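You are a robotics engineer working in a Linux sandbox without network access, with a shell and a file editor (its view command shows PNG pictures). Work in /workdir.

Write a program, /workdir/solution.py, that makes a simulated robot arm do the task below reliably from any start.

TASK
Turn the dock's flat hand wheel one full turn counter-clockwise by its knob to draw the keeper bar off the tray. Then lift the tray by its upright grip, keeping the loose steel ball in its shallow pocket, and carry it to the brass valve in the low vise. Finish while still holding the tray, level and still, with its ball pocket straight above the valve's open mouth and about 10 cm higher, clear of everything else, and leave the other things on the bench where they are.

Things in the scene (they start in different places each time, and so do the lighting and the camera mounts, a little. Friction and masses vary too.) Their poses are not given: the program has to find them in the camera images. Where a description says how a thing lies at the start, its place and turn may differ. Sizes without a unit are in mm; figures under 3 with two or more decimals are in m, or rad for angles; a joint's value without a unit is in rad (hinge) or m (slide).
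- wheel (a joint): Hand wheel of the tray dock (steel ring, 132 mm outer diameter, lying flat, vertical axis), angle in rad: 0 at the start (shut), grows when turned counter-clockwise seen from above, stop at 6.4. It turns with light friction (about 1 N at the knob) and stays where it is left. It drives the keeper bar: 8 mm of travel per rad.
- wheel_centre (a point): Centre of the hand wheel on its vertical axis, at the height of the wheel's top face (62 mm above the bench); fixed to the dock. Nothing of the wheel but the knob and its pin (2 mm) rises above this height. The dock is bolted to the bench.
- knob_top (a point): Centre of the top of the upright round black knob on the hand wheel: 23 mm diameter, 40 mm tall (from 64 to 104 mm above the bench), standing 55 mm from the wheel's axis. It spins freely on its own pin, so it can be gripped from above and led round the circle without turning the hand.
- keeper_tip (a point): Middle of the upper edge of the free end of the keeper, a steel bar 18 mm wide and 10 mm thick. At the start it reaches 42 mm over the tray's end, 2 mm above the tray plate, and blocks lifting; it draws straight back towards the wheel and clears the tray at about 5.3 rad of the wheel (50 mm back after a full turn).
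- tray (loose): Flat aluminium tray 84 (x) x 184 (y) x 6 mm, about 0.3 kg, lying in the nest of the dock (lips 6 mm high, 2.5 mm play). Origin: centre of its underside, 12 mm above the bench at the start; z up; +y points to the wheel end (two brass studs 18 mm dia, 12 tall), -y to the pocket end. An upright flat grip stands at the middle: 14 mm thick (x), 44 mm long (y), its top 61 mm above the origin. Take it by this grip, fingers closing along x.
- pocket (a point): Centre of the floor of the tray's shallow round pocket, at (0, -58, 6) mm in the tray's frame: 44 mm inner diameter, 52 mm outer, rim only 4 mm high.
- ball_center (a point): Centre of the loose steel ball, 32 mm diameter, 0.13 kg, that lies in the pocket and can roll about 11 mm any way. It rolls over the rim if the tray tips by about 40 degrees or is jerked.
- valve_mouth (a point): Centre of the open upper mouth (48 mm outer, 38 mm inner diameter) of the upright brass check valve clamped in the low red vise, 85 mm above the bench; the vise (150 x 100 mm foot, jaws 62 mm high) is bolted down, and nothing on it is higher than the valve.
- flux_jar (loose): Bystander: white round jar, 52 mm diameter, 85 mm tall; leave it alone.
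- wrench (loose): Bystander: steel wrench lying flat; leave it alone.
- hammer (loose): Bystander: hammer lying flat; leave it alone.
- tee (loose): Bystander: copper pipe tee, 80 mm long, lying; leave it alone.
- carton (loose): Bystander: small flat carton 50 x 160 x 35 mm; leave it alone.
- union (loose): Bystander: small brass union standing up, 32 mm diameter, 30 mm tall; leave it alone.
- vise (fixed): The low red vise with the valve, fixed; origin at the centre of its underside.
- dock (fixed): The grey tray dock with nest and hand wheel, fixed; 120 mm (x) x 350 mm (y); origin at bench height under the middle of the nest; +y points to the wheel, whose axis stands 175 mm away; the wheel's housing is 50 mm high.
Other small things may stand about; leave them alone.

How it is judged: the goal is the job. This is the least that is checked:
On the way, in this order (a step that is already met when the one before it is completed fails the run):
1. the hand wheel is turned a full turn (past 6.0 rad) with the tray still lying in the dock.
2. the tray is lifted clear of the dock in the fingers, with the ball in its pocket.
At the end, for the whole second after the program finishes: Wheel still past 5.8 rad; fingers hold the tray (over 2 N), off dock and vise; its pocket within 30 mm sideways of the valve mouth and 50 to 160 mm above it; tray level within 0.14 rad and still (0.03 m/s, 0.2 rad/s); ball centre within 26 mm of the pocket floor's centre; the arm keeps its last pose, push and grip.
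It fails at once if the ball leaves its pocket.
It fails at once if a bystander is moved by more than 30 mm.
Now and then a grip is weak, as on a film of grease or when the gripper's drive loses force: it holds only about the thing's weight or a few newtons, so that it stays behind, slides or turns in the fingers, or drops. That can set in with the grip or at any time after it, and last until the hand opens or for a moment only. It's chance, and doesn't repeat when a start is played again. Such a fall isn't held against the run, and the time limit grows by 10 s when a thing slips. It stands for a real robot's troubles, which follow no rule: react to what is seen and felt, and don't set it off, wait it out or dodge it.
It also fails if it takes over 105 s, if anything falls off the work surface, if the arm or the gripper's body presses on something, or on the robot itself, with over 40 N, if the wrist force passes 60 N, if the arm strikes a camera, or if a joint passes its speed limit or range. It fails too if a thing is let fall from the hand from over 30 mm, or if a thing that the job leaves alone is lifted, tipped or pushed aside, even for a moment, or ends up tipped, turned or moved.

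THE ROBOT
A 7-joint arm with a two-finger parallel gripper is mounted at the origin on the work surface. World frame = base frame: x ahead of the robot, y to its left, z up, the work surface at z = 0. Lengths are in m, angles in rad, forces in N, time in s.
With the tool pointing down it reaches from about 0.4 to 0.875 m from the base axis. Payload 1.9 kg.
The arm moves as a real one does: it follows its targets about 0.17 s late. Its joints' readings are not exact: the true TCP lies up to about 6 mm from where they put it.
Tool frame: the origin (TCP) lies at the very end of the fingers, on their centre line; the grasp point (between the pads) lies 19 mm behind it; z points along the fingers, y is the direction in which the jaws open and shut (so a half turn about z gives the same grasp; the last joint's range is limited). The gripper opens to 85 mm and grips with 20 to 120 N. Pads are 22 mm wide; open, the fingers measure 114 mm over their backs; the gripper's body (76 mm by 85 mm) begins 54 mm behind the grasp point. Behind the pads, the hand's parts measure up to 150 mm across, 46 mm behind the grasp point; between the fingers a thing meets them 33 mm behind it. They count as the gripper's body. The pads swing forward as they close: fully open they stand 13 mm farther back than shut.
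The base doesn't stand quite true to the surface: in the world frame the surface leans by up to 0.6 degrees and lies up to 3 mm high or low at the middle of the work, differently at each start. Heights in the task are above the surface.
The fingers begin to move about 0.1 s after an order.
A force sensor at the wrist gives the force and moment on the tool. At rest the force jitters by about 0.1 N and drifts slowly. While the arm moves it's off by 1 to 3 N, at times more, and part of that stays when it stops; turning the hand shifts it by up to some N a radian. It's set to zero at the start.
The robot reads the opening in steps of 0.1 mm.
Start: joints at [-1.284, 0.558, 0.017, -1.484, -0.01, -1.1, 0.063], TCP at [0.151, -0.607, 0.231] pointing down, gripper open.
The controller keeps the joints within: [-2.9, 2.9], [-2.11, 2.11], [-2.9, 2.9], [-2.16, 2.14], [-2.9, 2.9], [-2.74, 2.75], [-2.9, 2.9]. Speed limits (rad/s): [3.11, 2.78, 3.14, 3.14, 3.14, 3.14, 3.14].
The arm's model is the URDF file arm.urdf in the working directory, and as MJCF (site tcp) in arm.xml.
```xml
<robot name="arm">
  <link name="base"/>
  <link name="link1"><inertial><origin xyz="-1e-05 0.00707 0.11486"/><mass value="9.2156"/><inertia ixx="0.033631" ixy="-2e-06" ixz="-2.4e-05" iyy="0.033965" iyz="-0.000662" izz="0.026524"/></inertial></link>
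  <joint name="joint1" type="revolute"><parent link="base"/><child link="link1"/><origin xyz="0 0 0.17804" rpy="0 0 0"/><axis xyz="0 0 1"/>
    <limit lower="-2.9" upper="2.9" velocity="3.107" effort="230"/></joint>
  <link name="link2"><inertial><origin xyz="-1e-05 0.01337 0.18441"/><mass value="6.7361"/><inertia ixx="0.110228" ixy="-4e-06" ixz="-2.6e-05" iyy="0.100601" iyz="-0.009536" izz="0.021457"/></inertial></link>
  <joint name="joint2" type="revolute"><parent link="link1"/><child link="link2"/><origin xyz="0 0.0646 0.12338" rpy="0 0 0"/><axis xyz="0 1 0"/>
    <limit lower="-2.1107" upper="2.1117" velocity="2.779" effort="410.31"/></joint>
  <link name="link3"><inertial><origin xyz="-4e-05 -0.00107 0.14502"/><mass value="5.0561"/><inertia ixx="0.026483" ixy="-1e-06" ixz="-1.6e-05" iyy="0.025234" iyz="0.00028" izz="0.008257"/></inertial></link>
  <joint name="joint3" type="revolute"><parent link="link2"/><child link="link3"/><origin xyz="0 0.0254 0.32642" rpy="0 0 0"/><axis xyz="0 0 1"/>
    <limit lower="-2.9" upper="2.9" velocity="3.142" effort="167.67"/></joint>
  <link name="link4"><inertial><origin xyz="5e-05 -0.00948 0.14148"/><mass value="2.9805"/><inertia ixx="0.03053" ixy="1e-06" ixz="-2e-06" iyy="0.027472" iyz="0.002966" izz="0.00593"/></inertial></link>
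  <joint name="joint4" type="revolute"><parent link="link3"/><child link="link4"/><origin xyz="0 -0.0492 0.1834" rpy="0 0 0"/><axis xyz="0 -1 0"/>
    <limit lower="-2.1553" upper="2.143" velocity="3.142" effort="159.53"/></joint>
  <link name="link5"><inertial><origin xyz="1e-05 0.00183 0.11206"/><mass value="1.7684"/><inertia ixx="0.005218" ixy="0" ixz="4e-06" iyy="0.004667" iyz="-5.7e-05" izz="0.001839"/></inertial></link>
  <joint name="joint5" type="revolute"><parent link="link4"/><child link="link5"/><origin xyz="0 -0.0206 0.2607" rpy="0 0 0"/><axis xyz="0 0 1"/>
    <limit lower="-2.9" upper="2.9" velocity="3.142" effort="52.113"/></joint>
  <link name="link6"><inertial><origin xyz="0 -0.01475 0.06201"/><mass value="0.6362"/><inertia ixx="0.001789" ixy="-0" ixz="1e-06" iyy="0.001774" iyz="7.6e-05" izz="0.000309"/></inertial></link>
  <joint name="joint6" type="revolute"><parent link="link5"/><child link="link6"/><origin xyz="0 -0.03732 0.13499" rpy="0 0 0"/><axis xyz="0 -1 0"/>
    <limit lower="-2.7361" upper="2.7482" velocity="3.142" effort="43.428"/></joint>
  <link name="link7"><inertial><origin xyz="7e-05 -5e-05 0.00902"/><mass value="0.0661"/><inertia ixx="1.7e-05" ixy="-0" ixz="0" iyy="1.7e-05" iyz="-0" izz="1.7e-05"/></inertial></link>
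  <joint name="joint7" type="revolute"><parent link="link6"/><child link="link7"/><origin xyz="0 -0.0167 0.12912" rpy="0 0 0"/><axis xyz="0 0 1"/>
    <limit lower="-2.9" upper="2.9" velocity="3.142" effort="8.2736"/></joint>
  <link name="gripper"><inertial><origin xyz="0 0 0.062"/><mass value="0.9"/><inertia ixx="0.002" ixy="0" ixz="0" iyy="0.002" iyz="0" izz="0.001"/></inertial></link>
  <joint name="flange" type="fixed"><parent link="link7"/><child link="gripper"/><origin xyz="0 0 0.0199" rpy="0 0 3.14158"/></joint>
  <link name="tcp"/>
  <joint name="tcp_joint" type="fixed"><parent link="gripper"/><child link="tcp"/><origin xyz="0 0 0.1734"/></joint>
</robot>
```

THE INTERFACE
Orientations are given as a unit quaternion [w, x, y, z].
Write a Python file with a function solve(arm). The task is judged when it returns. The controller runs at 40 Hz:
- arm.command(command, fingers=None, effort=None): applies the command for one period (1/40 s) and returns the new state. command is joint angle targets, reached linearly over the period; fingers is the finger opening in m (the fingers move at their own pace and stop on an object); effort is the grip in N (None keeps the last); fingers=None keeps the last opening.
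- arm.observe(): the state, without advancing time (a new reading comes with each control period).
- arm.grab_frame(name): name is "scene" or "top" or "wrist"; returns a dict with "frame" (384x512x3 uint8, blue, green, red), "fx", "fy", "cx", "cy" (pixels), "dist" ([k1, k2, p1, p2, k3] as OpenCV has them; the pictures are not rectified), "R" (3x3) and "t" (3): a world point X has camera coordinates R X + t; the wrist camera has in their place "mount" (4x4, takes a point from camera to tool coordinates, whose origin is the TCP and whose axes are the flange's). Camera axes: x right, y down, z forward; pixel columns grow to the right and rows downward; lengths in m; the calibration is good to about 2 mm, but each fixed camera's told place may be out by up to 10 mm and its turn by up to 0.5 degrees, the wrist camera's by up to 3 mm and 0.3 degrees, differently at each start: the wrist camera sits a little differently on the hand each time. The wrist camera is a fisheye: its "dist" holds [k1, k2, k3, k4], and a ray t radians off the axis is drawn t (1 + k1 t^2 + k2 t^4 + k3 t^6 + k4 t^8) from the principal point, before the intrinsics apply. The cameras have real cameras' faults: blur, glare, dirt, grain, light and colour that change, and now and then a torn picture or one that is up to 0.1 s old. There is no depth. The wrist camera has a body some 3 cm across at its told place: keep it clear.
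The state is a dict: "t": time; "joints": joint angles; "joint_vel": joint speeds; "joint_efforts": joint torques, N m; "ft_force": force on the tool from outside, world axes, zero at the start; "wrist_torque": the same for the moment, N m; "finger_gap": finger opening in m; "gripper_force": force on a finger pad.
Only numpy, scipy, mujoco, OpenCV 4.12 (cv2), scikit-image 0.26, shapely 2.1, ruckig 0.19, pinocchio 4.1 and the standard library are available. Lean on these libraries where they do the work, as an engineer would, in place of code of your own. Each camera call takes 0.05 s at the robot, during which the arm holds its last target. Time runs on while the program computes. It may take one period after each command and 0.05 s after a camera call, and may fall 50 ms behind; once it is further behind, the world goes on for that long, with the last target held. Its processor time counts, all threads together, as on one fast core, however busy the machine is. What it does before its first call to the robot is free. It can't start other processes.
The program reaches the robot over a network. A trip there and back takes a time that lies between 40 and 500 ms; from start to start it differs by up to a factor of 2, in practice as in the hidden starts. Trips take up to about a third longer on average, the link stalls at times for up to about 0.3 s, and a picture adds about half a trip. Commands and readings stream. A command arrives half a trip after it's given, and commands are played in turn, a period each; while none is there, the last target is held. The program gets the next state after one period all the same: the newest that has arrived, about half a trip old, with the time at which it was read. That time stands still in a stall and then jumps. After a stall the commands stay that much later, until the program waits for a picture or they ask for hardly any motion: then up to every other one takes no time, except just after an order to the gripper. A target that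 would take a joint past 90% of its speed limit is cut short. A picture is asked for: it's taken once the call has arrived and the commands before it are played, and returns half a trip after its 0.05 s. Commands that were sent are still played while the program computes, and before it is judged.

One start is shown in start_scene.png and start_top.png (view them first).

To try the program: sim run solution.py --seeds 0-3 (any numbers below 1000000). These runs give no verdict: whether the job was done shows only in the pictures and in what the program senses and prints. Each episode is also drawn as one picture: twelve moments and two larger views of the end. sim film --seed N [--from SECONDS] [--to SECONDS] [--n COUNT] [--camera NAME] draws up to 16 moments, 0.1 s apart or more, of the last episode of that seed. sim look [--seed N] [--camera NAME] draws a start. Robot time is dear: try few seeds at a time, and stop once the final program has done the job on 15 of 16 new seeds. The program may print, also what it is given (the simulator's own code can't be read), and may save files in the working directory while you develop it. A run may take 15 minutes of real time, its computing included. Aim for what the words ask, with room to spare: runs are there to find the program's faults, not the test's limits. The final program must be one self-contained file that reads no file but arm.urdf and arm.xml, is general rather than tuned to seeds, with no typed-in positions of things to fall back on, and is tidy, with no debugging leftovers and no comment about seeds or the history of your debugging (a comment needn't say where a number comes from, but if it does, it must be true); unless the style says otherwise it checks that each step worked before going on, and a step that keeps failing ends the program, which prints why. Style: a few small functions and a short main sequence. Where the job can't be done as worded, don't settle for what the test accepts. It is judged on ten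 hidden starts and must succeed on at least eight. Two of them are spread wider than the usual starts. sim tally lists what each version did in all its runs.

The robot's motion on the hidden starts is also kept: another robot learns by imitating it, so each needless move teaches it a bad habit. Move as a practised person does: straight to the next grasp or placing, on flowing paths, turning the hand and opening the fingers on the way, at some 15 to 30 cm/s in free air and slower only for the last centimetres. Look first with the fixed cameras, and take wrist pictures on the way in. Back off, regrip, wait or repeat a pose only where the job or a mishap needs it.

View /workdir/start_scene.png

View /workdir/start_top.png

```bash
cd /workdir; ls -la; cat arm.xml; sim --help; sim run --help; sim look --help; nproc
```

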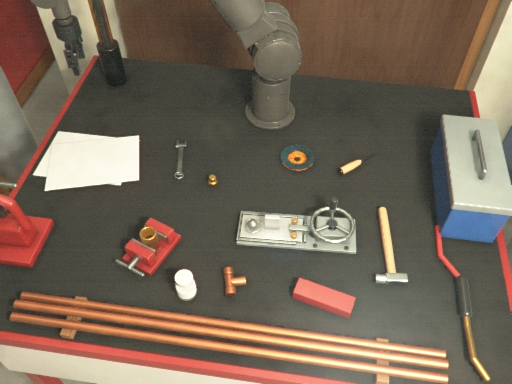

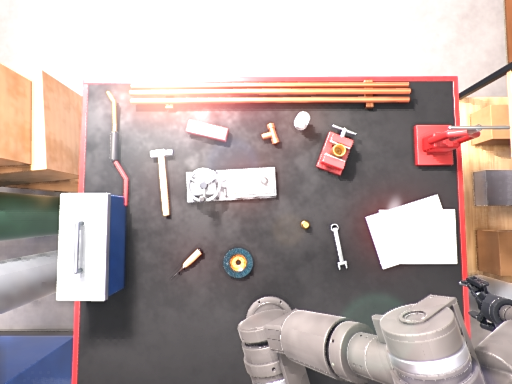

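```text
total 500
drwxr-xr-x  3 agent agent   4096 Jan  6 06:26 .
drwxr-xr-x 23 root  root    4096 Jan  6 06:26 ..
-rw-r--r--  1 agent agent   3485 Jan  1  1970 arm.urdf
-rw-r--r--  1 agent agent   2421 Jan  1  1970 arm.xml
drwxr-xr-x  2 agent agent   4096 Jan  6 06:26 pics
-rw-r--r--  1 agent agent 292256 Jan  1  1970 start_scene.png
-rw-r--r--  1 agent agent 193765 Jan  1  1970 start_top.png
<mujoco model="arm">
  <compiler angle="radian" eulerseq="XYZ"/>
  <worldbody>
    <body name="link1" pos="0 0 0.17804" euler="0 0 0">
      <joint name="joint1" axis="0 0 1" range="-2.9 2.9" armature="7.27"/>
      <inertial pos="-1e-05 0.00707 0.11486" mass="9.2156" fullinertia="0.033631 0.033965 0.026524 -2e-06 -2.4e-05 -0.000662"/>
      <body name="link2" pos="0 0.0646 0.12338" euler="0 0 0">
        <joint name="joint2" axis="0 1 0" range="-2.1107 2.1117" armature="19.7"/>
        <inertial pos="-1e-05 0.01337 0.18441" mass="6.7361" fullinertia="0.110228 0.100601 0.021457 -4e-06 -2.6e-05 -0.009536"/>
        <body name="link3" pos="0 0.0254 0.32642" euler="0 0 0">
          <joint name="joint3" axis="0 0 1" range="-2.9 2.9" armature="4.04"/>
          <inertial pos="-4e-05 -0.00107 0.14502" mass="5.0561" fullinertia="0.026483 0.025234 0.008257 -1e-06 -1.6e-05 0.00028"/>
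          <body name="link4" pos="0 -0.0492 0.1834" euler="0 0 0">
            <joint name="joint4" axis="0 -1 0" range="-2.1553 2.143" armature="2.44"/>
            <inertial pos="5e-05 -0.00948 0.14148" mass="2.9805" fullinertia="0.03053 0.027472 0.00593 1e-06 -2e-06 0.002966"/>
            <body name="link5" pos="0 -0.0206 0.2607" euler="0 0 0">
              <joint name="joint5" axis="0 0 1" range="-2.9 2.9" armature="0.251"/>
              <inertial pos="1e-05 0.00183 0.11206" mass="1.7684" fullinertia="0.005218 0.004667 0.001839 0 4e-06 -5.7e-05"/>
              <body name="link6" pos="0 -0.03732 0.13499" euler="0 0 0">
                <joint name="joint6" axis="0 -1 0" range="-2.7361 2.7482" armature="0.235"/>
                <inertial pos="0 -0.01475 0.06201" mass="0.6362" fullinertia="0.001789 0.001774 0.000309 -0 1e-06 7.6e-05"/>
                <body name="link7" pos="0 -0.0167 0.12912" euler="0 0 0">
                  <joint name="joint7" axis="0 0 1" range="-2.9 2.9" armature="0.0186"/>
                  <inertial pos="7e-05 -5e-05 0.00902" mass="0.0661" fullinertia="1.7e-05 1.7e-05 1.7e-05 -0 0 -0"/>
                  <body name="gripper" pos="0 0 0.0199" euler="0 0 3.14158">
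                    <inertial pos="0 0 0.062" mass="0.9" diaginertia="0.002 0.002 0.001"/>
                    <site name="tcp" pos="0 0 0.1734"/>
                  </body>
                </body>
              </body>
            </body>
          </body>
        </body>
      </body>
    </body>
  </worldbody>
</mujoco>usage: sim [-h] {run,look,film,tally} ...

positional arguments:
  {run,look,film,tally}

options:
  -h, --help            show this help message and exit
usage: sim run [-h] [--seeds SEEDS] [--film] program

positional arguments:
  program

options:
  -h, --help     show this help message and exit
  --seeds SEEDS
  --film
usage: sim look [-h] [--seed SEED] [--camera CAMERA]

options:
  -h, --help       show this help message and exit
  --seed SEED
  --camera CAMERA
4
```

```bash
cd /workdir; for s in 0 1 2 3 4 5 6 7; do sim look --seed $s; done; sim look --seed 0 --camera wrist; sim film --help; sim tally; ls pics
```

```text
picture: /workdir/pics/look_1.png
picture: /workdir/pics/look_2.png
picture: /workdir/pics/look_3.png
picture: /workdir/pics/look_4.png
picture: /workdir/pics/look_5.png
picture: /workdir/pics/look_6.png
picture: /workdir/pics/look_7.png
picture: /workdir/pics/look_8.png
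picture: /workdir/pics/look_9.png
usage: sim film [-h] [--seed SEED] [--from START] [--to STOP] [--n N]
                [--camera CAMERA]

options:
  -h, --help       show this help message and exit
  --seed SEED
  --from START
  --to STOP
  --n N
  --camera CAMERA
no runs yet
look_1.png
look_2.png
look_3.png
look_4.png
look_5.png
look_6.png
look_7.png
look_8.png
look_9.png
```

```bash
cd /workdir; python -c "
import cv2,numpy as np
im=[cv2.imread(f'pics/look_{i}.png') for i in range(1,10)]
print([i.shape for i in im])
cv2.imwrite('m.png',np.vstack([np.hstack(im[i:i+3]) for i in (0,3,6)]))
"
```

View /workdir/m.png

```text
[(384, 512, 3), (384, 512, 3), (384, 512, 3), (384, 512, 3), (384, 512, 3), (384, 512, 3), (384, 512, 3), (384, 512, 3), (384, 512, 3)]
```

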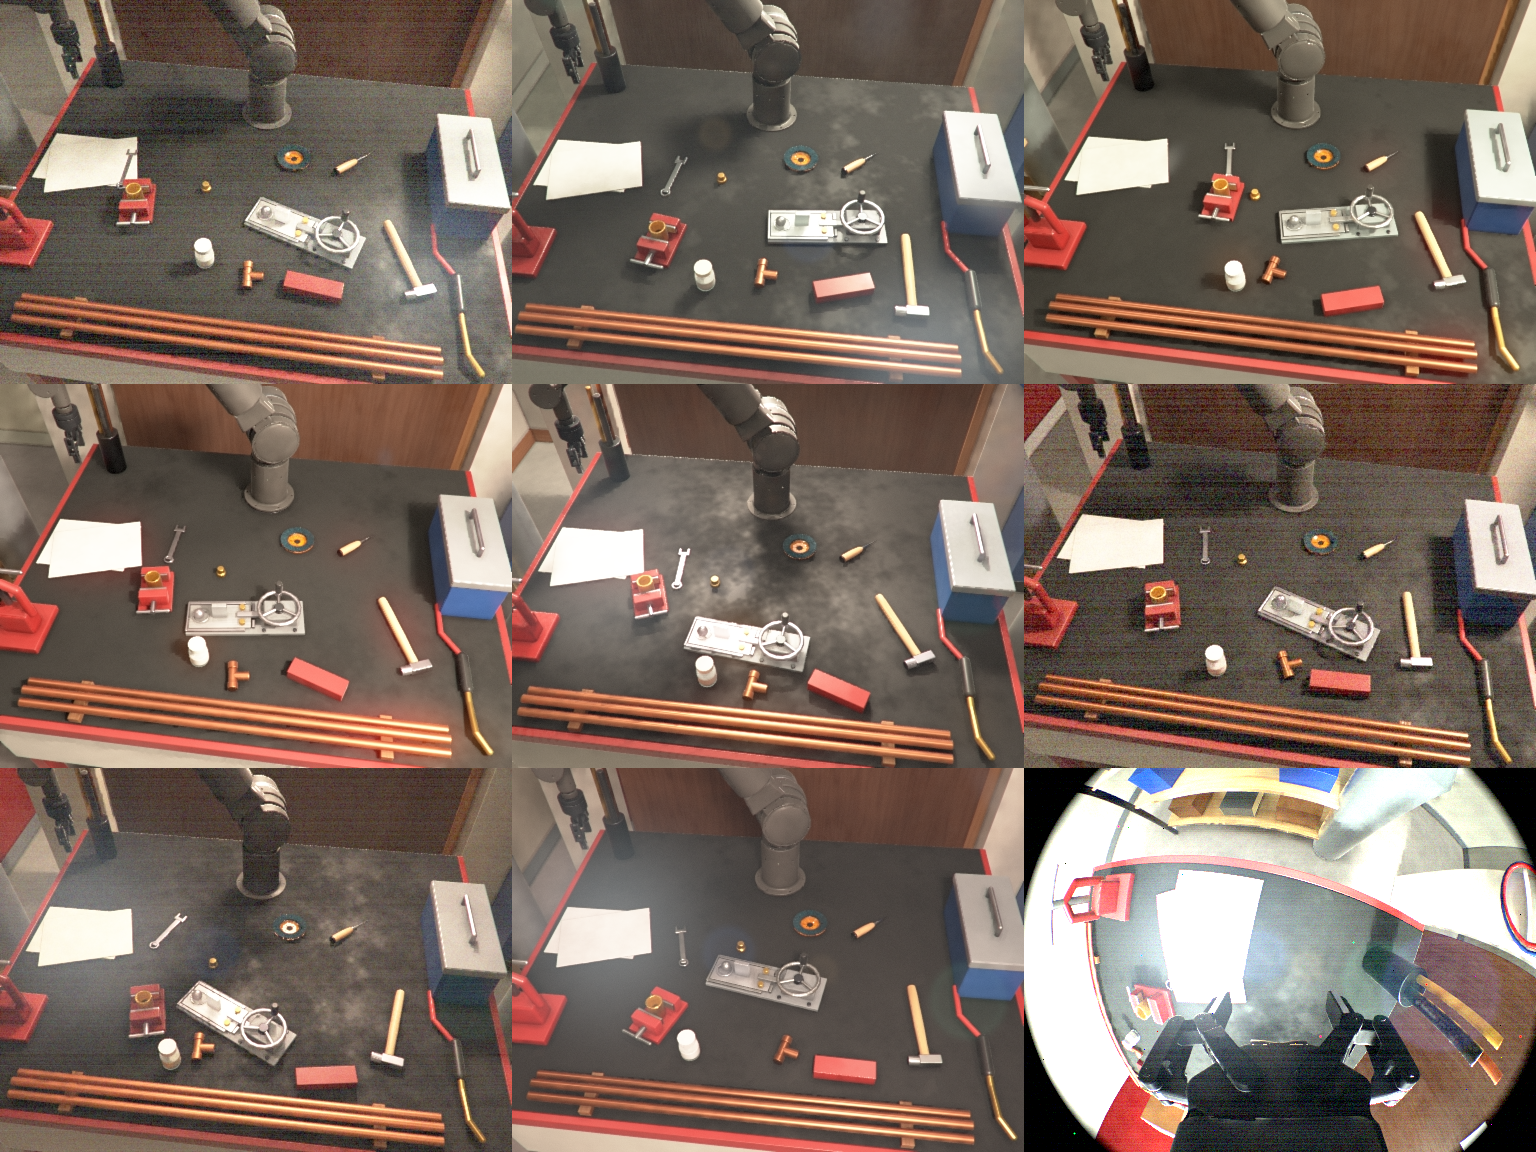

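```bash
cd /workdir; for s in 0 1 2 3 4 5 6 7 8; do sim look --seed $s --camera top; done >/dev/null; python -c "
import cv2,numpy as np
im=[cv2.imread(f'pics/look_{i}.png') for i in range(10,19)]
cv2.imwrite('m.png',np.vstack([np.hstack(im[i:i+3]) for i in (0,3,6)]))
"
mkdir -p data
cat > probe0.py <<'E'
import pickle,time,numpy as np,os
def solve(arm):
    s=arm.observe(); print(s)
    d={}
    for n in ('scene','top','wrist'):
        d[n]=arm.grab_frame(n); print(n,{k:v for k,v in d[n].items() if k!='frame'}, arm.observe()['t'])
    pickle.dump(d,open('data/p0_%d.pkl'%len(os.listdir('data')),'wb'))
    q=np.array(s['joints'])
    for i in range(10):
        print(arm.command(q)['t'],end=' ')
E
sim run probe0.py --seeds 0-1
```

View /workdir/m.png

```text
seed 0: ran (2.63 s)
  peaks (forces smoothed over 0.04 s; joint_speed as a share of its limit): {'wrist_N': 0.03, 'joint_speed': 0.0}
  printed:
    {'t': 0.0, 'joints': array([-1.28379774,  0.5588763 ,  0.01739444, -1.48482381, -0.01020788,
           -1.09960276,  0.06260291]), 'joint_vel': array([-0.00254673, -0.00107057, -0.00218274, -0.00018334,  0.00165726,
            0.00367145,  0.00031331]), 'joint_efforts': array([-2.00061504e-01, -5.04341521e+01, -2.37276440e+00,  1.97055228e+01,
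           -7.24857288e-01, -6.22689676e-03,  6.60800849e-02]), 'ft_force': array([0., 0., 0.]), 'wrist_torque': array([-0.00153233, -0.00099117, -0.00230487]), 'gripper_force': 0.0, 'finger_gap': 0.085408}
    scene {'fx': 491.6266666666666, 'fy': 491.6266666666666, 'cx': 260.72666666666663, 'cy': 203.44666666666666, 'dist': array([-0.0057,  0.    ,  0.    ,  0.    ,  0.    ]), 'R': array([[-0.13255225,  0.99106906,  0.01456104],
           [ 0.7719545 ,  0.11243867, -0.62565469],
           [-0.62170423, -0.07169148, -0.77996422]]), 't': array([ 0.01250326, -0.32149475,  1.83676563])} 0.2167
    top {'fx': 313.44800000000004, 'fy': 313.03200000000004, 'cx': 255.484, 'cy': 190.44400000000002, 'dist': array([-0.05131,  0.06301, -0.00028,  0.00131, -0.0217 ]), 'R': array([[-0.01019006, -0.99994085, -0.00380313],
           [-0.99582464,  0.01049301, -0.09068175],
           [ 0.0907163 ,  0.00286319, -0.99587266]]), 't': array([0.03662332, 0.50685213, 1.186648  ])} 0.5667
    wrist {'fx': 170.4, 'fy': 170.48000000000002, 'cx': 255.5, 'cy': 191.5, 'dist': array([-0.0129, -0.0052,  0.    ,  0.    ]), 'mount': array([[ 3.16765622e-04, -9.54643987e-01, -2.97749487e-01,
             7.58886280e-02],
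           [ 9.99999907e-01,  3.89401384e-04, -1.84632046e-04,
             1.67516051e-03],
           [ 2.92201935e-04, -2.97749401e-01,  9.54644022e-01,
            -1.42601325e-01],
           [ 0.00000000e+00,  0.00000000e+00,  0.00000000e+00,
             1.00000000e+00]])} 0.875
    0.9 0.925 0.9583 0.9917 1.0167 1.0417 1.05 1.075 1.1083 1.1417 
seed 1: ran (2.43 s)
  peaks (forces smoothed over 0.04 s; joint_speed as a share of its limit): {'wrist_N': 0.14, 'joint_speed': 0.0}
  printed:
    {'t': 0.0, 'joints': array([-1.28381265,  0.55887053,  0.01738662, -1.48482559, -0.01020998,
           -1.09959629,  0.06259901]), 'joint_vel': array([-0.00227605, -0.00073074,  0.00287752,  0.00168774,  0.001527  ,
            0.00246311,  0.00133896]), 'joint_efforts': array([ 3.43414160e-01, -7.70455216e+01, -2.18066324e+00,  1.49885835e+01,
           -6.40434970e-01,  1.37087940e-02,  6.49907721e-02]), 'ft_force': array([0., 0., 0.]), 'wrist_torque': array([ 0.00227447, -0.00520389,  0.00153962]), 'gripper_force': 0.0, 'finger_gap': 0.085408}
    scene {'fx': 491.6266666666666, 'fy': 491.6266666666666, 'cx': 260.72666666666663, 'cy': 203.44666666666666, 'dist': array([-0.0057,  0.    ,  0.    ,  0.    ,  0.    ]), 'R': array([[-0.1034283 ,  0.99459798,  0.00879988],
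           [ 0.76425761,  0.08513123, -0.63926753],
           [-0.63656335, -0.05939298, -0.76893405]]), 't': array([-0.00688285, -0.33339784,  1.8093435 ])} 0.1833
    top {'fx': 313.44800000000004, 'fy': 313.03200000000004, 'cx': 255.484, 'cy': 190.44400000000002, 'dist': array([-0.05131,  0.06301, -0.00028,  0.00131, -0.0217 ]), 'R': array([[-0.02000341, -0.99978905, -0.00466026],
           [-0.99550517,  0.02034884, -0.09249534],
           [ 0.09257065,  0.00278909, -0.99570221]]), 't': array([0.06099378, 0.49745331, 1.20277487])} 0.4667
    wrist {'fx': 170.4, 'fy': 170.48000000000002, 'cx': 255.5, 'cy': 191.5, 'dist': array([-0.0129, -0.0052,  0.    ,  0.    ]), 'mount': array([[ 3.16765622e-04, -9.54643987e-01, -2.97749487e-01,
             7.58886753e-02],
           [ 9.99999907e-01,  3.89401384e-04, -1.84632046e-04,
             1.67514364e-03],
           [ 2.92201935e-04, -2.97749401e-01,  9.54644022e-01,
            -1.42602202e-01],
           [ 0.00000000e+00,  0.00000000e+00,  0.00000000e+00,
             1.00000000e+00]])} 0.7167
    0.7417 0.7667 0.7833 0.8083 0.85 0.875 0.8917 0.9167 0.9417 0.975 
seed 0 drawn, picture: /workdir/pics/film_2_0.png
seed 1 drawn, picture: /workdir/pics/film_2_1.png
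2 run
```

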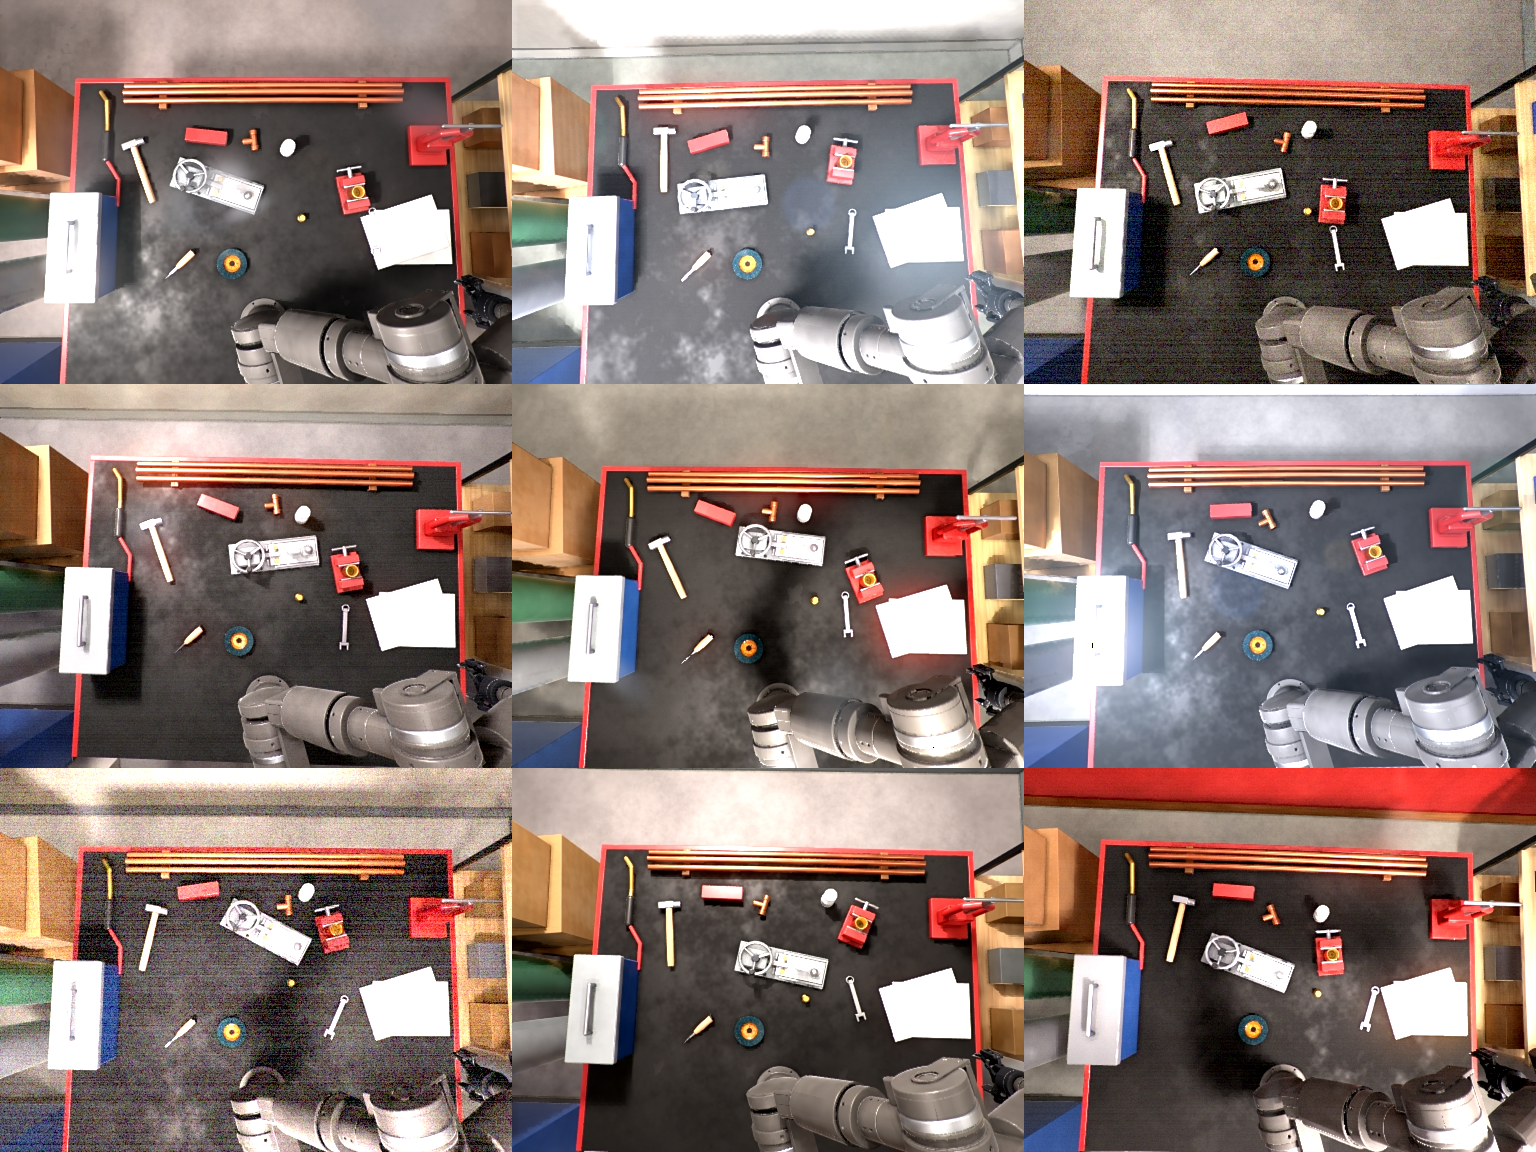

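```bash
cd /workdir; ls data; cat > v.py <<'E'
import cv2,numpy as np,pickle,glob
out=[]
for f in sorted(glob.glob('data/p0*')):
    d=pickle.load(open(f,'rb'));row=[]
    for n in('top','scene'):
        c=d[n];K=np.array([[c['fx'],0,c['cx']],[0,c['fy'],c['cy']],[0,0,1]])
        x,y=np.meshgrid(np.arange(.35,.85,.001),np.arange(-.5,.4,.001),indexing='ij')
        P=np.stack([x,y,0*x+.01],-1).reshape(-1,3)
        uv=cv2.projectPoints(P,cv2.Rodrigues(c['R'])[0],c['t'],K,c['dist'])[0].reshape(*x.shape,2).astype('f4')
        row.append(cv2.remap(c['frame'],uv,None,cv2.INTER_CUBIC))
    out.append(np.hstack(row))
cv2.imwrite('m.png',np.vstack(out))
E
python v.py
python -c "
import mujoco,numpy as np
m=mujoco.MjModel.from_xml_path('arm.xml');d=mujoco.MjData(m);d.qpos[:]=[-1.284, 0.558, 0.017, -1.484, -0.01, -1.1, 0.063];mujoco.mj_forward(m,d);print(d.site_xpos,d.site_xmat.reshape(3,3))"
```

View /workdir/m.png

```text
p0_0.pkl
p0_1.pkl
[[ 0.1506623  -0.60654664  0.2312583 ]] [[ 2.40392030e-01 -9.70675884e-01 -1.06168910e-05]
 [-9.70675829e-01 -2.40392020e-01  3.34106698e-04]
 [-3.26861530e-04 -7.00110278e-05 -9.99999944e-01]]
```

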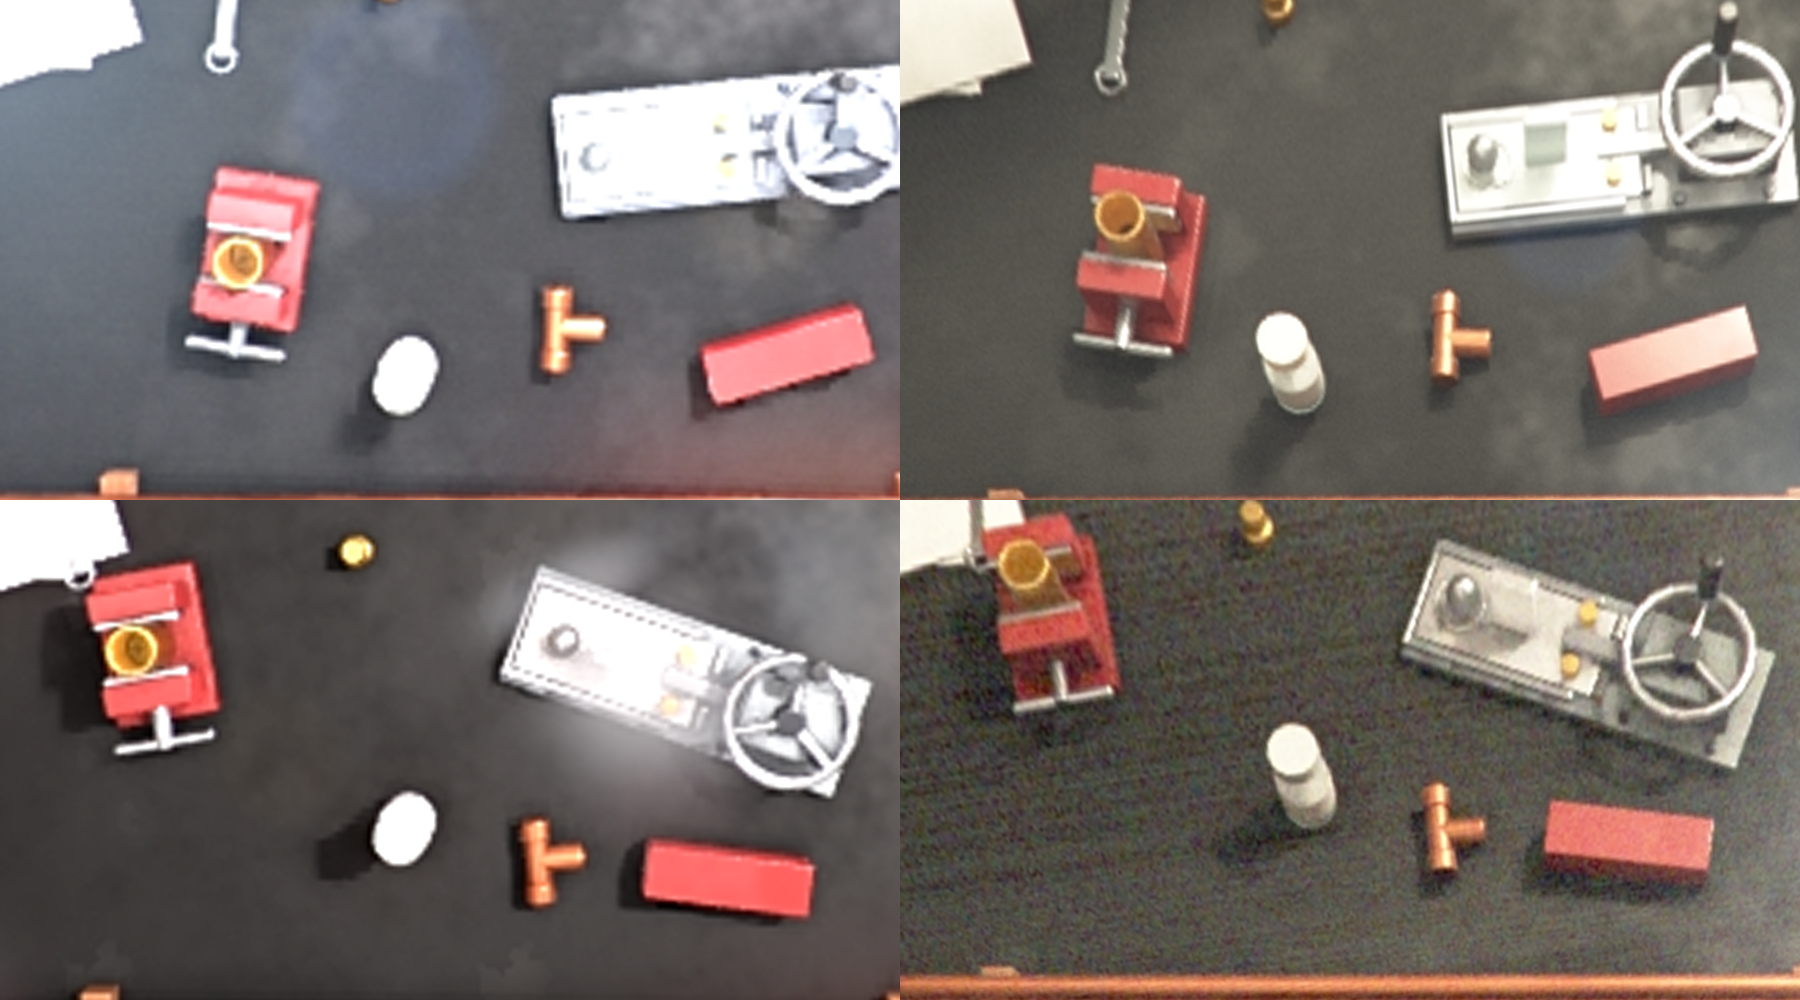

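```bash
cd /workdir; cat > core.py <<'E'
import cv2, mujoco, numpy as np
from scipy.spatial.transform import Rotation
DT=1/40
MODEL=mujoco.MjModel.from_xml_path('arm.xml'); DATA=mujoco.MjData(MODEL)
def fk(q):
    DATA.qpos[:]=q; mujoco.mj_kinematics(MODEL,DATA)
    return DATA.site_xpos[0].copy(), DATA.site_xmat[0].reshape(3,3).copy()
def rot_z(a): return Rotation.from_euler('z',a).as_matrix()
def down(yaw): return rot_z(yaw)@np.diag([1.,-1,-1])
def ik(q,p,R):
    q=q.copy(); J=np.zeros((6,7))
    for _ in range(20):
        p0,R0=fk(q); e=np.r_[p-p0,Rotation.from_matrix(R@R0.T).as_rotvec()]
        if np.abs(e).max()<1e-5: break
        mujoco.mj_comPos(MODEL,DATA); mujoco.mj_jacSite(MODEL,DATA,J[:3],J[3:],0)
        W=np.array([1,1,.1,1,.3,1,1.])
        q+=W*(J.T@np.linalg.solve((J*W)@J.T+1e-5*np.eye(6),e))
    return q
class View:
    def __init__(s,c,q=None):
        s.c=c; s.img=c['frame']; s.K=np.array([[c['fx'],0,c['cx']],[0,c['fy'],c['cy']],[0,0,1]]); s.dist=np.array(c['dist'])
        s.fish='mount' in c
        if s.fish:
            p,R=fk(q); M=np.array(c['mount']); s.R=(R@M[:3,:3]).T; s.t=-s.R@(p+R@M[:3,3])
        else: s.R,s.t=c['R'],c['t']
        s.eye=-s.R.T@s.t
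    def project(s,P):
        X=(P.reshape(-1,3)@s.R.T+s.t)
        if s.fish:
            r=np.hypot(X[:,0],X[:,1])+1e-9; t=np.arctan2(r,X[:,2]); k=s.dist
            uv=X[:,:2]*(t*(1+k[0]*t**2+k[1]*t**4+k[2]*t**6+k[3]*t**8)/r)[:,None]*[s.K[0,0],s.K[1,1]]+s.K[:2,2]
        else: uv=cv2.projectPoints(X,np.zeros(3),np.zeros(3),s.K,s.dist)[0]
        return uv.reshape(*P.shape[:-1],2)
    def ortho(s,xs,ys,z):
        x,y=np.meshgrid(xs,ys,indexing='ij')
        return cv2.remap(s.img,s.project(np.stack([x,y,0*x+z],-1)).astype('f4'),None,cv2.INTER_LINEAR)
XS=np.arange(.25,1.0,.005);YS=np.arange(-.65,.65,.005)
def coarse_dock(v):
    g=np.sqrt(v.ortho(XS,YS,.008).min(2).astype('f4'))
    u,w=np.meshgrid(*[np.arange(-42,43)*.005]*2,indexing='ij')
    best=(-1e9,)
    for a in np.radians(np.arange(-90,90,3)):
        x=u*np.cos(a)+w*np.sin(a); y=-u*np.sin(a)+w*np.cos(a); sc=[]
        for d,o,h,l in((x,y,.06,.175),(-x,y,.06,.175),(y,x,.175,.06),(-y,x,.175,.06)):
            i=(abs(d-h+.008)<.008)&(abs(o)<l); e=(abs(d-h-.008)<.008)&(abs(o)<l)
            sc.append(cv2.filter2D(g,-1,(i/i.sum()-e/e.sum()).astype('f4')))
        S=np.min(sc,0)+np.mean(sc,0); i,j=np.unravel_index(S.argmax(),S.shape)
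        if S[i,j]>best[0]: best=(S[i,j],XS[i],YS[j],a)
    return best
E
cat > probe1.py <<'E'
import pickle,time,os
exec(open('core.py').read())
def solve(arm):
    s=arm.observe(); q=np.array(s['joints']); rec={'wrist':[],'log':[]}
    for n in('top','scene'): rec[n]=arm.grab_frame(n)
    sc,x,y,a=coarse_dock(View(rec['top'])); print(sc,x,y,a,coarse_dock(View(rec['scene'])))
    Rd=rot_z(a); o=np.array([x,y,0])-Rd@[0,.07,0]
    p,R=fk(q); cur=[q,p,np.arctan2(R[1,0],R[0,0])]
    def mv(p1,y1,T):
        q,p0,y0=cur; n=int(T*40)
        for i in range(1,n+1+14):
            u=min(i/n,1); u=u**3*(10-15*u+6*u*u)
            q=ik(q,p0+(p1-p0)*u,down(y0+(y1-y0)*u)); s=arm.command(q); rec['log'].append((q,s))
        cur[:]=q,p1,y1
    for l,T in(([0,0,.2],4),([-.055,.175,.17],1.5),([-.055,.175,.135],.8),([0,0,.135],1.5),([0,0,.10],.8)):
        mv(o+Rd@l,a-np.pi/2,T)
        f=arm.grab_frame('wrist'); s=arm.observe(); rec['wrist'].append((f,s['joints'])); print(s['t'],np.round(s['joints'],2),np.round((fk(s['joints'])[0]-cur[1])*1e3,2),s['ft_force'].round(1))
    rec['guess']=(o,a)
    pickle.dump(rec,open('data/p1_%d.pkl'%round(x*1e3+y*1e6),'wb'))
E
cat > t.py <<'E'
from core import *
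import pickle,time
d=pickle.load(open('data/p0_0.pkl','rb'))
for s in range(8):
    for n,i in(('top',10+s),('scene',1+s)):
        c=dict(d[n]);c['frame']=cv2.imread(f'pics/look_{i}.png');t=time.time();print(s,n,np.round(coarse_dock(View(c)),3),round(time.time()-t,2))
E
python t.py
```

```text
0 top [ 6.351  0.525  0.21  -0.367] 0.99
0 scene [ 6.781  0.525  0.19  -0.367] 0.93
1 top [8.128 0.49  0.23  0.105] 0.9
1 scene [8.713 0.505 0.22  0.105] 0.82
2 top [13.475  0.505  0.21   0.157] 0.78
2 scene [7.305 0.49  0.215 0.209] 0.77
3 top [11.507  0.58  -0.02   0.105] 0.75
3 scene [6.695 0.555 0.02  0.105] 0.75
4 top [12.868  0.615  0.    -0.157] 0.94
4 scene [ 7.523  0.645  0.    -0.105] 0.92
5 top [ 8.25   0.56   0.165 -0.367] 0.85
5 scene [ 7.259  0.555  0.16  -0.367] 0.85
6 top [ 1.2715e+01  6.1000e-01  1.0000e-02 -5.2400e-01] 0.94
6 scene [ 7.105e+00  6.250e-01 -5.000e-03 -5.240e-01] 1.13
7 top [11.658  0.475  0.    -0.262] 1.06
7 scene [ 4.86   0.475  0.035 -0.157] 1.19
```

```bash
cd /workdir; sim run probe1.py --seeds 0-2; cat > v.py <<'E'
import cv2,numpy as np,pickle,glob
rows=[]
for f in sorted(glob.glob('data/p1*')):
    d=pickle.load(open(f,'rb'))
    rows.append(np.hstack([d['wrist'][i][0]['frame'] for i in (0,1,2,4)]))
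cv2.imwrite('m.png',np.vstack(rows))
E
python v.py
```

View /workdir/m.png

```text
seed 0: ran (14.57 s, 0.63 s of it while the program computed)
  peaks (forces smoothed over 0.04 s; joint_speed as a share of its limit): {'wrist_N': 0.67, 'joint_speed': 0.38}
  printed:
    6.976717 0.5300000000000002 0.18500000000000072 -0.3665191429188092 (np.float32(5.6720204), np.float64(0.5000000000000002), np.float64(0.18500000000000072), np.float64(-0.3141592653589793))
    5.8667 [ 0.26  0.41  0.05 -1.83 -0.02 -0.9   2.26] [-0.02 -0.11  0.04] [ 2.2 -1.2 -0.1]
    8.0417 [ 0.55  0.57  0.06 -1.64 -0.04 -0.93  2.56] [ 0.18 -0.29  0.22] [ 2.3 -1.  -0.2]
    9.45 [ 0.55  0.61  0.06 -1.67 -0.04 -0.86  2.56] [-0.17  0.81  0.23] [ 2.1 -1.2  0. ]
    11.7167 [ 0.26  0.5   0.05 -1.9  -0.03 -0.75  2.27] [-0.04  0.25 -0.05] [ 2.  -1.1 -0.2]
    13.175 [ 0.26  0.55  0.04 -1.92 -0.04 -0.67  2.27] [ 0.22 -0.56  0.28] [ 2.3 -1.1  0.1]
seed 1: ran (14.02 s, 0.45 s of it while the program computed)
  peaks (forces smoothed over 0.04 s; joint_speed as a share of its limit): {'wrist_N': 0.75, 'joint_speed': 0.33}
  printed:
    8.12817 0.4900000000000002 0.23000000000000076 0.10471975511965978 (np.float32(8.79117), np.float64(0.5050000000000002), np.float64(0.22000000000000075), np.float64(0.10471975511965978))
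    5.5333 [ 0.32  0.41  0.07 -1.83 -0.04 -0.9   1.88] [ 0.   -0.12  0.07] [-0.2 -0.   0.4]
    7.65 [ 0.67  0.47  0.08 -1.82 -0.05 -0.85  2.23] [ 0.09 -0.3   0.06] [-0.4 -0.2  0.1]
    9.1 [ 0.67  0.52  0.08 -1.85 -0.05 -0.77  2.24] [-0.45  1.12  0.16] [-0.4 -0.   0.1]
    11.225 [ 0.33  0.5   0.07 -1.89 -0.05 -0.75  1.89] [-0.08 -0.54  0.09] [-0.3  0.   0.1]
    12.65 [ 0.32  0.55  0.07 -1.92 -0.06 -0.67  1.9 ] [ 0.46 -0.9   0.28] [-0.3  0.1  0.4]
seed 2: ran (13.87 s, 0.56 s of it while the program computed)
  peaks (forces smoothed over 0.04 s; joint_speed as a share of its limit): {'wrist_N': 0.79, 'joint_speed': 0.3}
  printed:
    12.740903 0.5150000000000002 0.19500000000000073 0.20943951023931956 (np.float32(7.7336874), np.float64(0.5000000000000002), np.float64(0.20000000000000073), np.float64(0.20943951023931956))
    5.525 [ 0.25  0.45  0.06 -1.77 -0.03 -0.93  1.69] [ 0.   -0.11  0.07] [-0.2 -0.2  0. ]
    7.625 [ 0.59  0.45  0.07 -1.85 -0.04 -0.84  2.04] [ 0.22 -0.23  0.12] [-0.2 -0.1  0. ]
    9.0167 [ 0.59  0.5   0.07 -1.89 -0.05 -0.75  2.05] [-0.38  0.98  0.11] [ 0.  -0.3  0. ]
    11.1167 [ 0.25  0.53  0.06 -1.83 -0.05 -0.78  1.7 ] [-0.27 -0.01  0.02] [-0.4  0.  -0. ]
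    12.5083 [ 0.25  0.58  0.06 -1.86 -0.05 -0.7   1.71] [ 0.31 -0.06  0.22] [ 0.1 -0.2  0.1]
seed 0 drawn, picture: /workdir/pics/film_5_0.png
seed 1 drawn, picture: /workdir/pics/film_5_1.png
seed 2 drawn, picture: /workdir/pics/film_5_2.png
3 run
```

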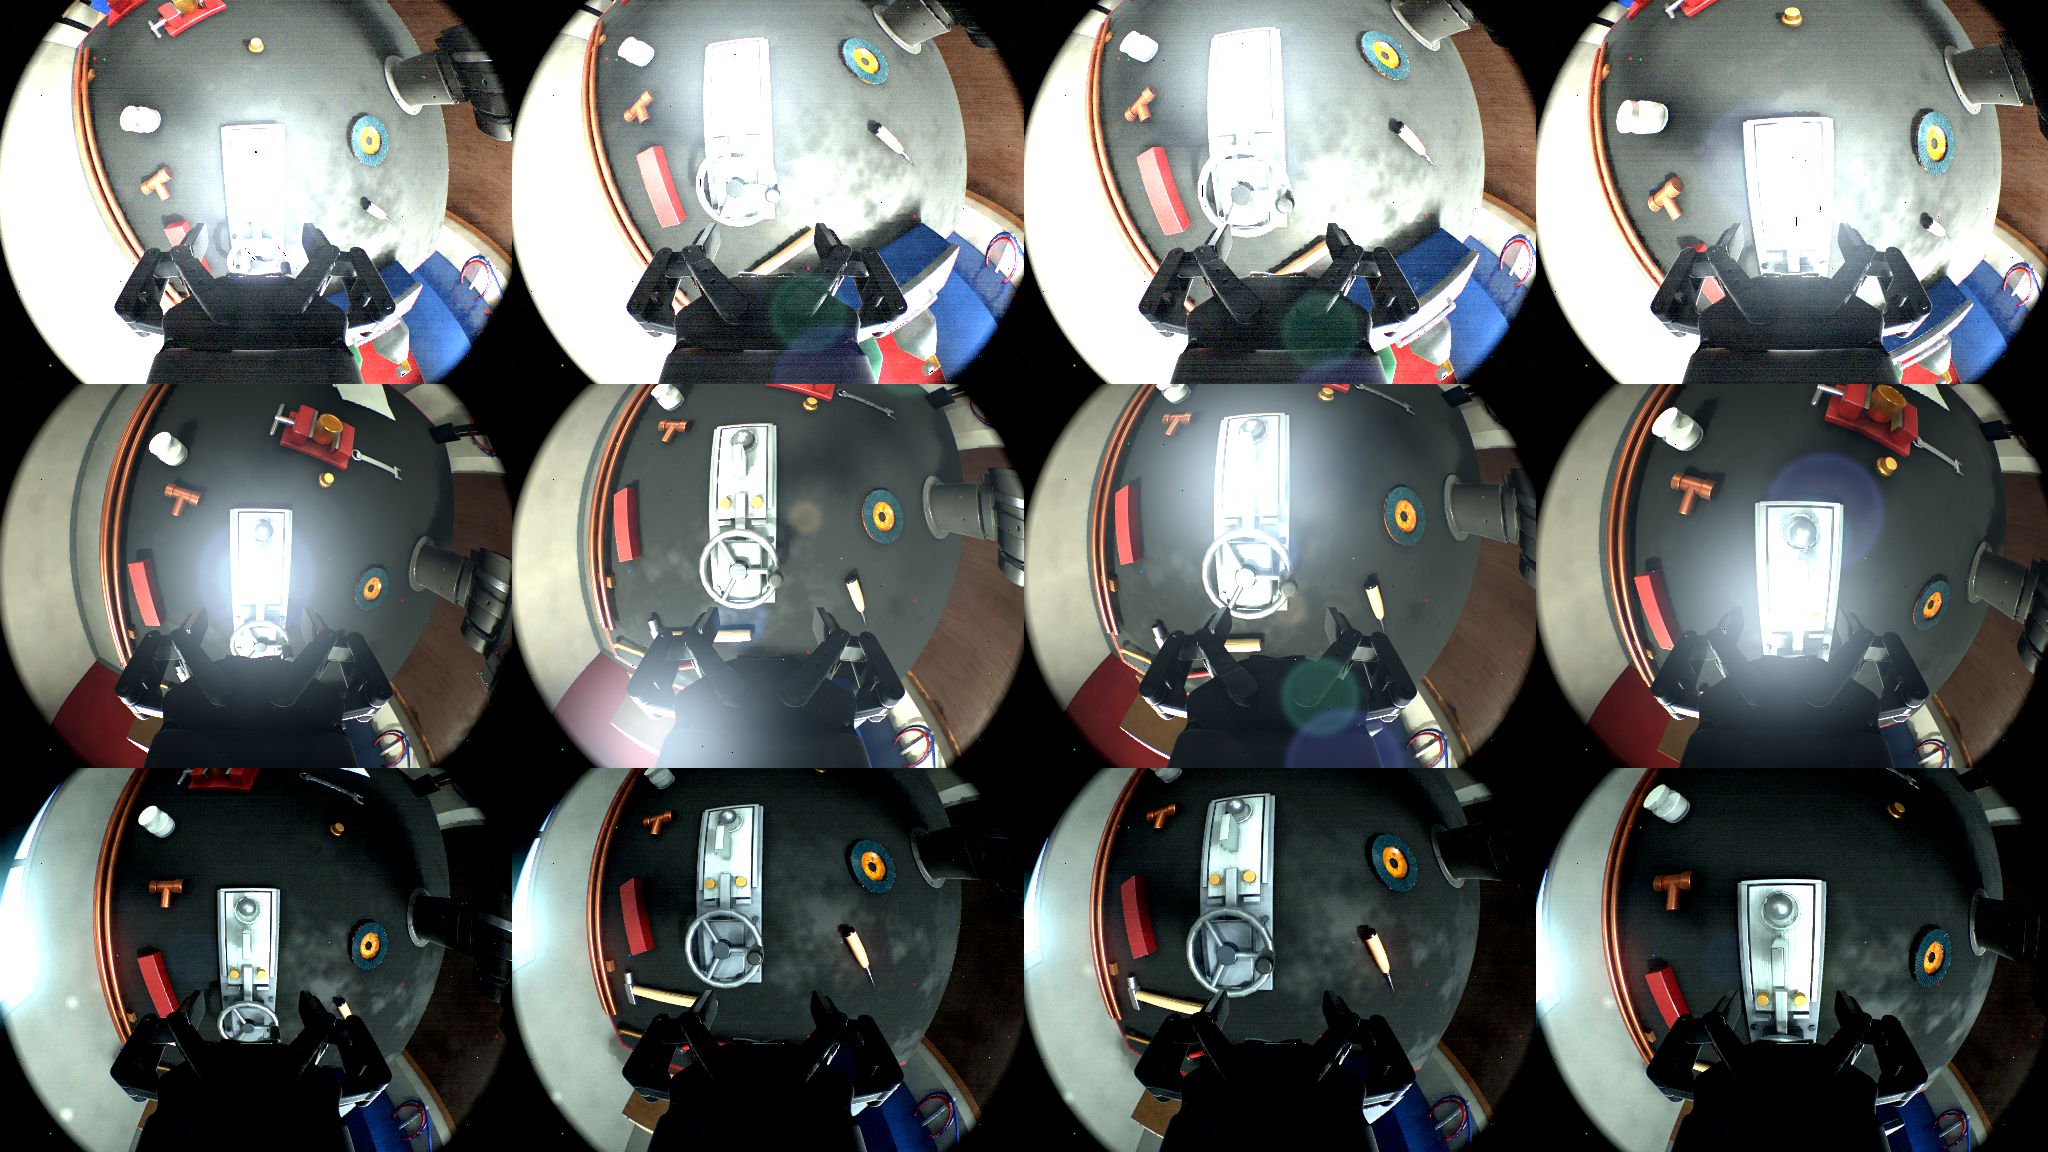

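```bash
cd /workdir; cat > v.py <<'E'
from core import *
import pickle,glob
rows=[]
for f in sorted(glob.glob('data/p1*')):
    d=pickle.load(open(f,'rb'));o,a=d['guess']
    for i,z in((2,.006),(2,.058)):
        v=View(*d['wrist'][i])
        x,y=np.meshgrid(np.arange(-.1,.1,.0005),np.arange(-.14,.28,.0005),indexing='ij')
        P=np.stack([x,y,0*x+z],-1)@rot_z(a).T+o
        rows.append(cv2.remap(v.img,v.project(P).astype('f4'),None,cv2.INTER_CUBIC))
cv2.imwrite('m.png',np.vstack([np.hstack(rows[i:i+2]) for i in (0,2,4)]))
E
python v.py
```

View /workdir/m.png

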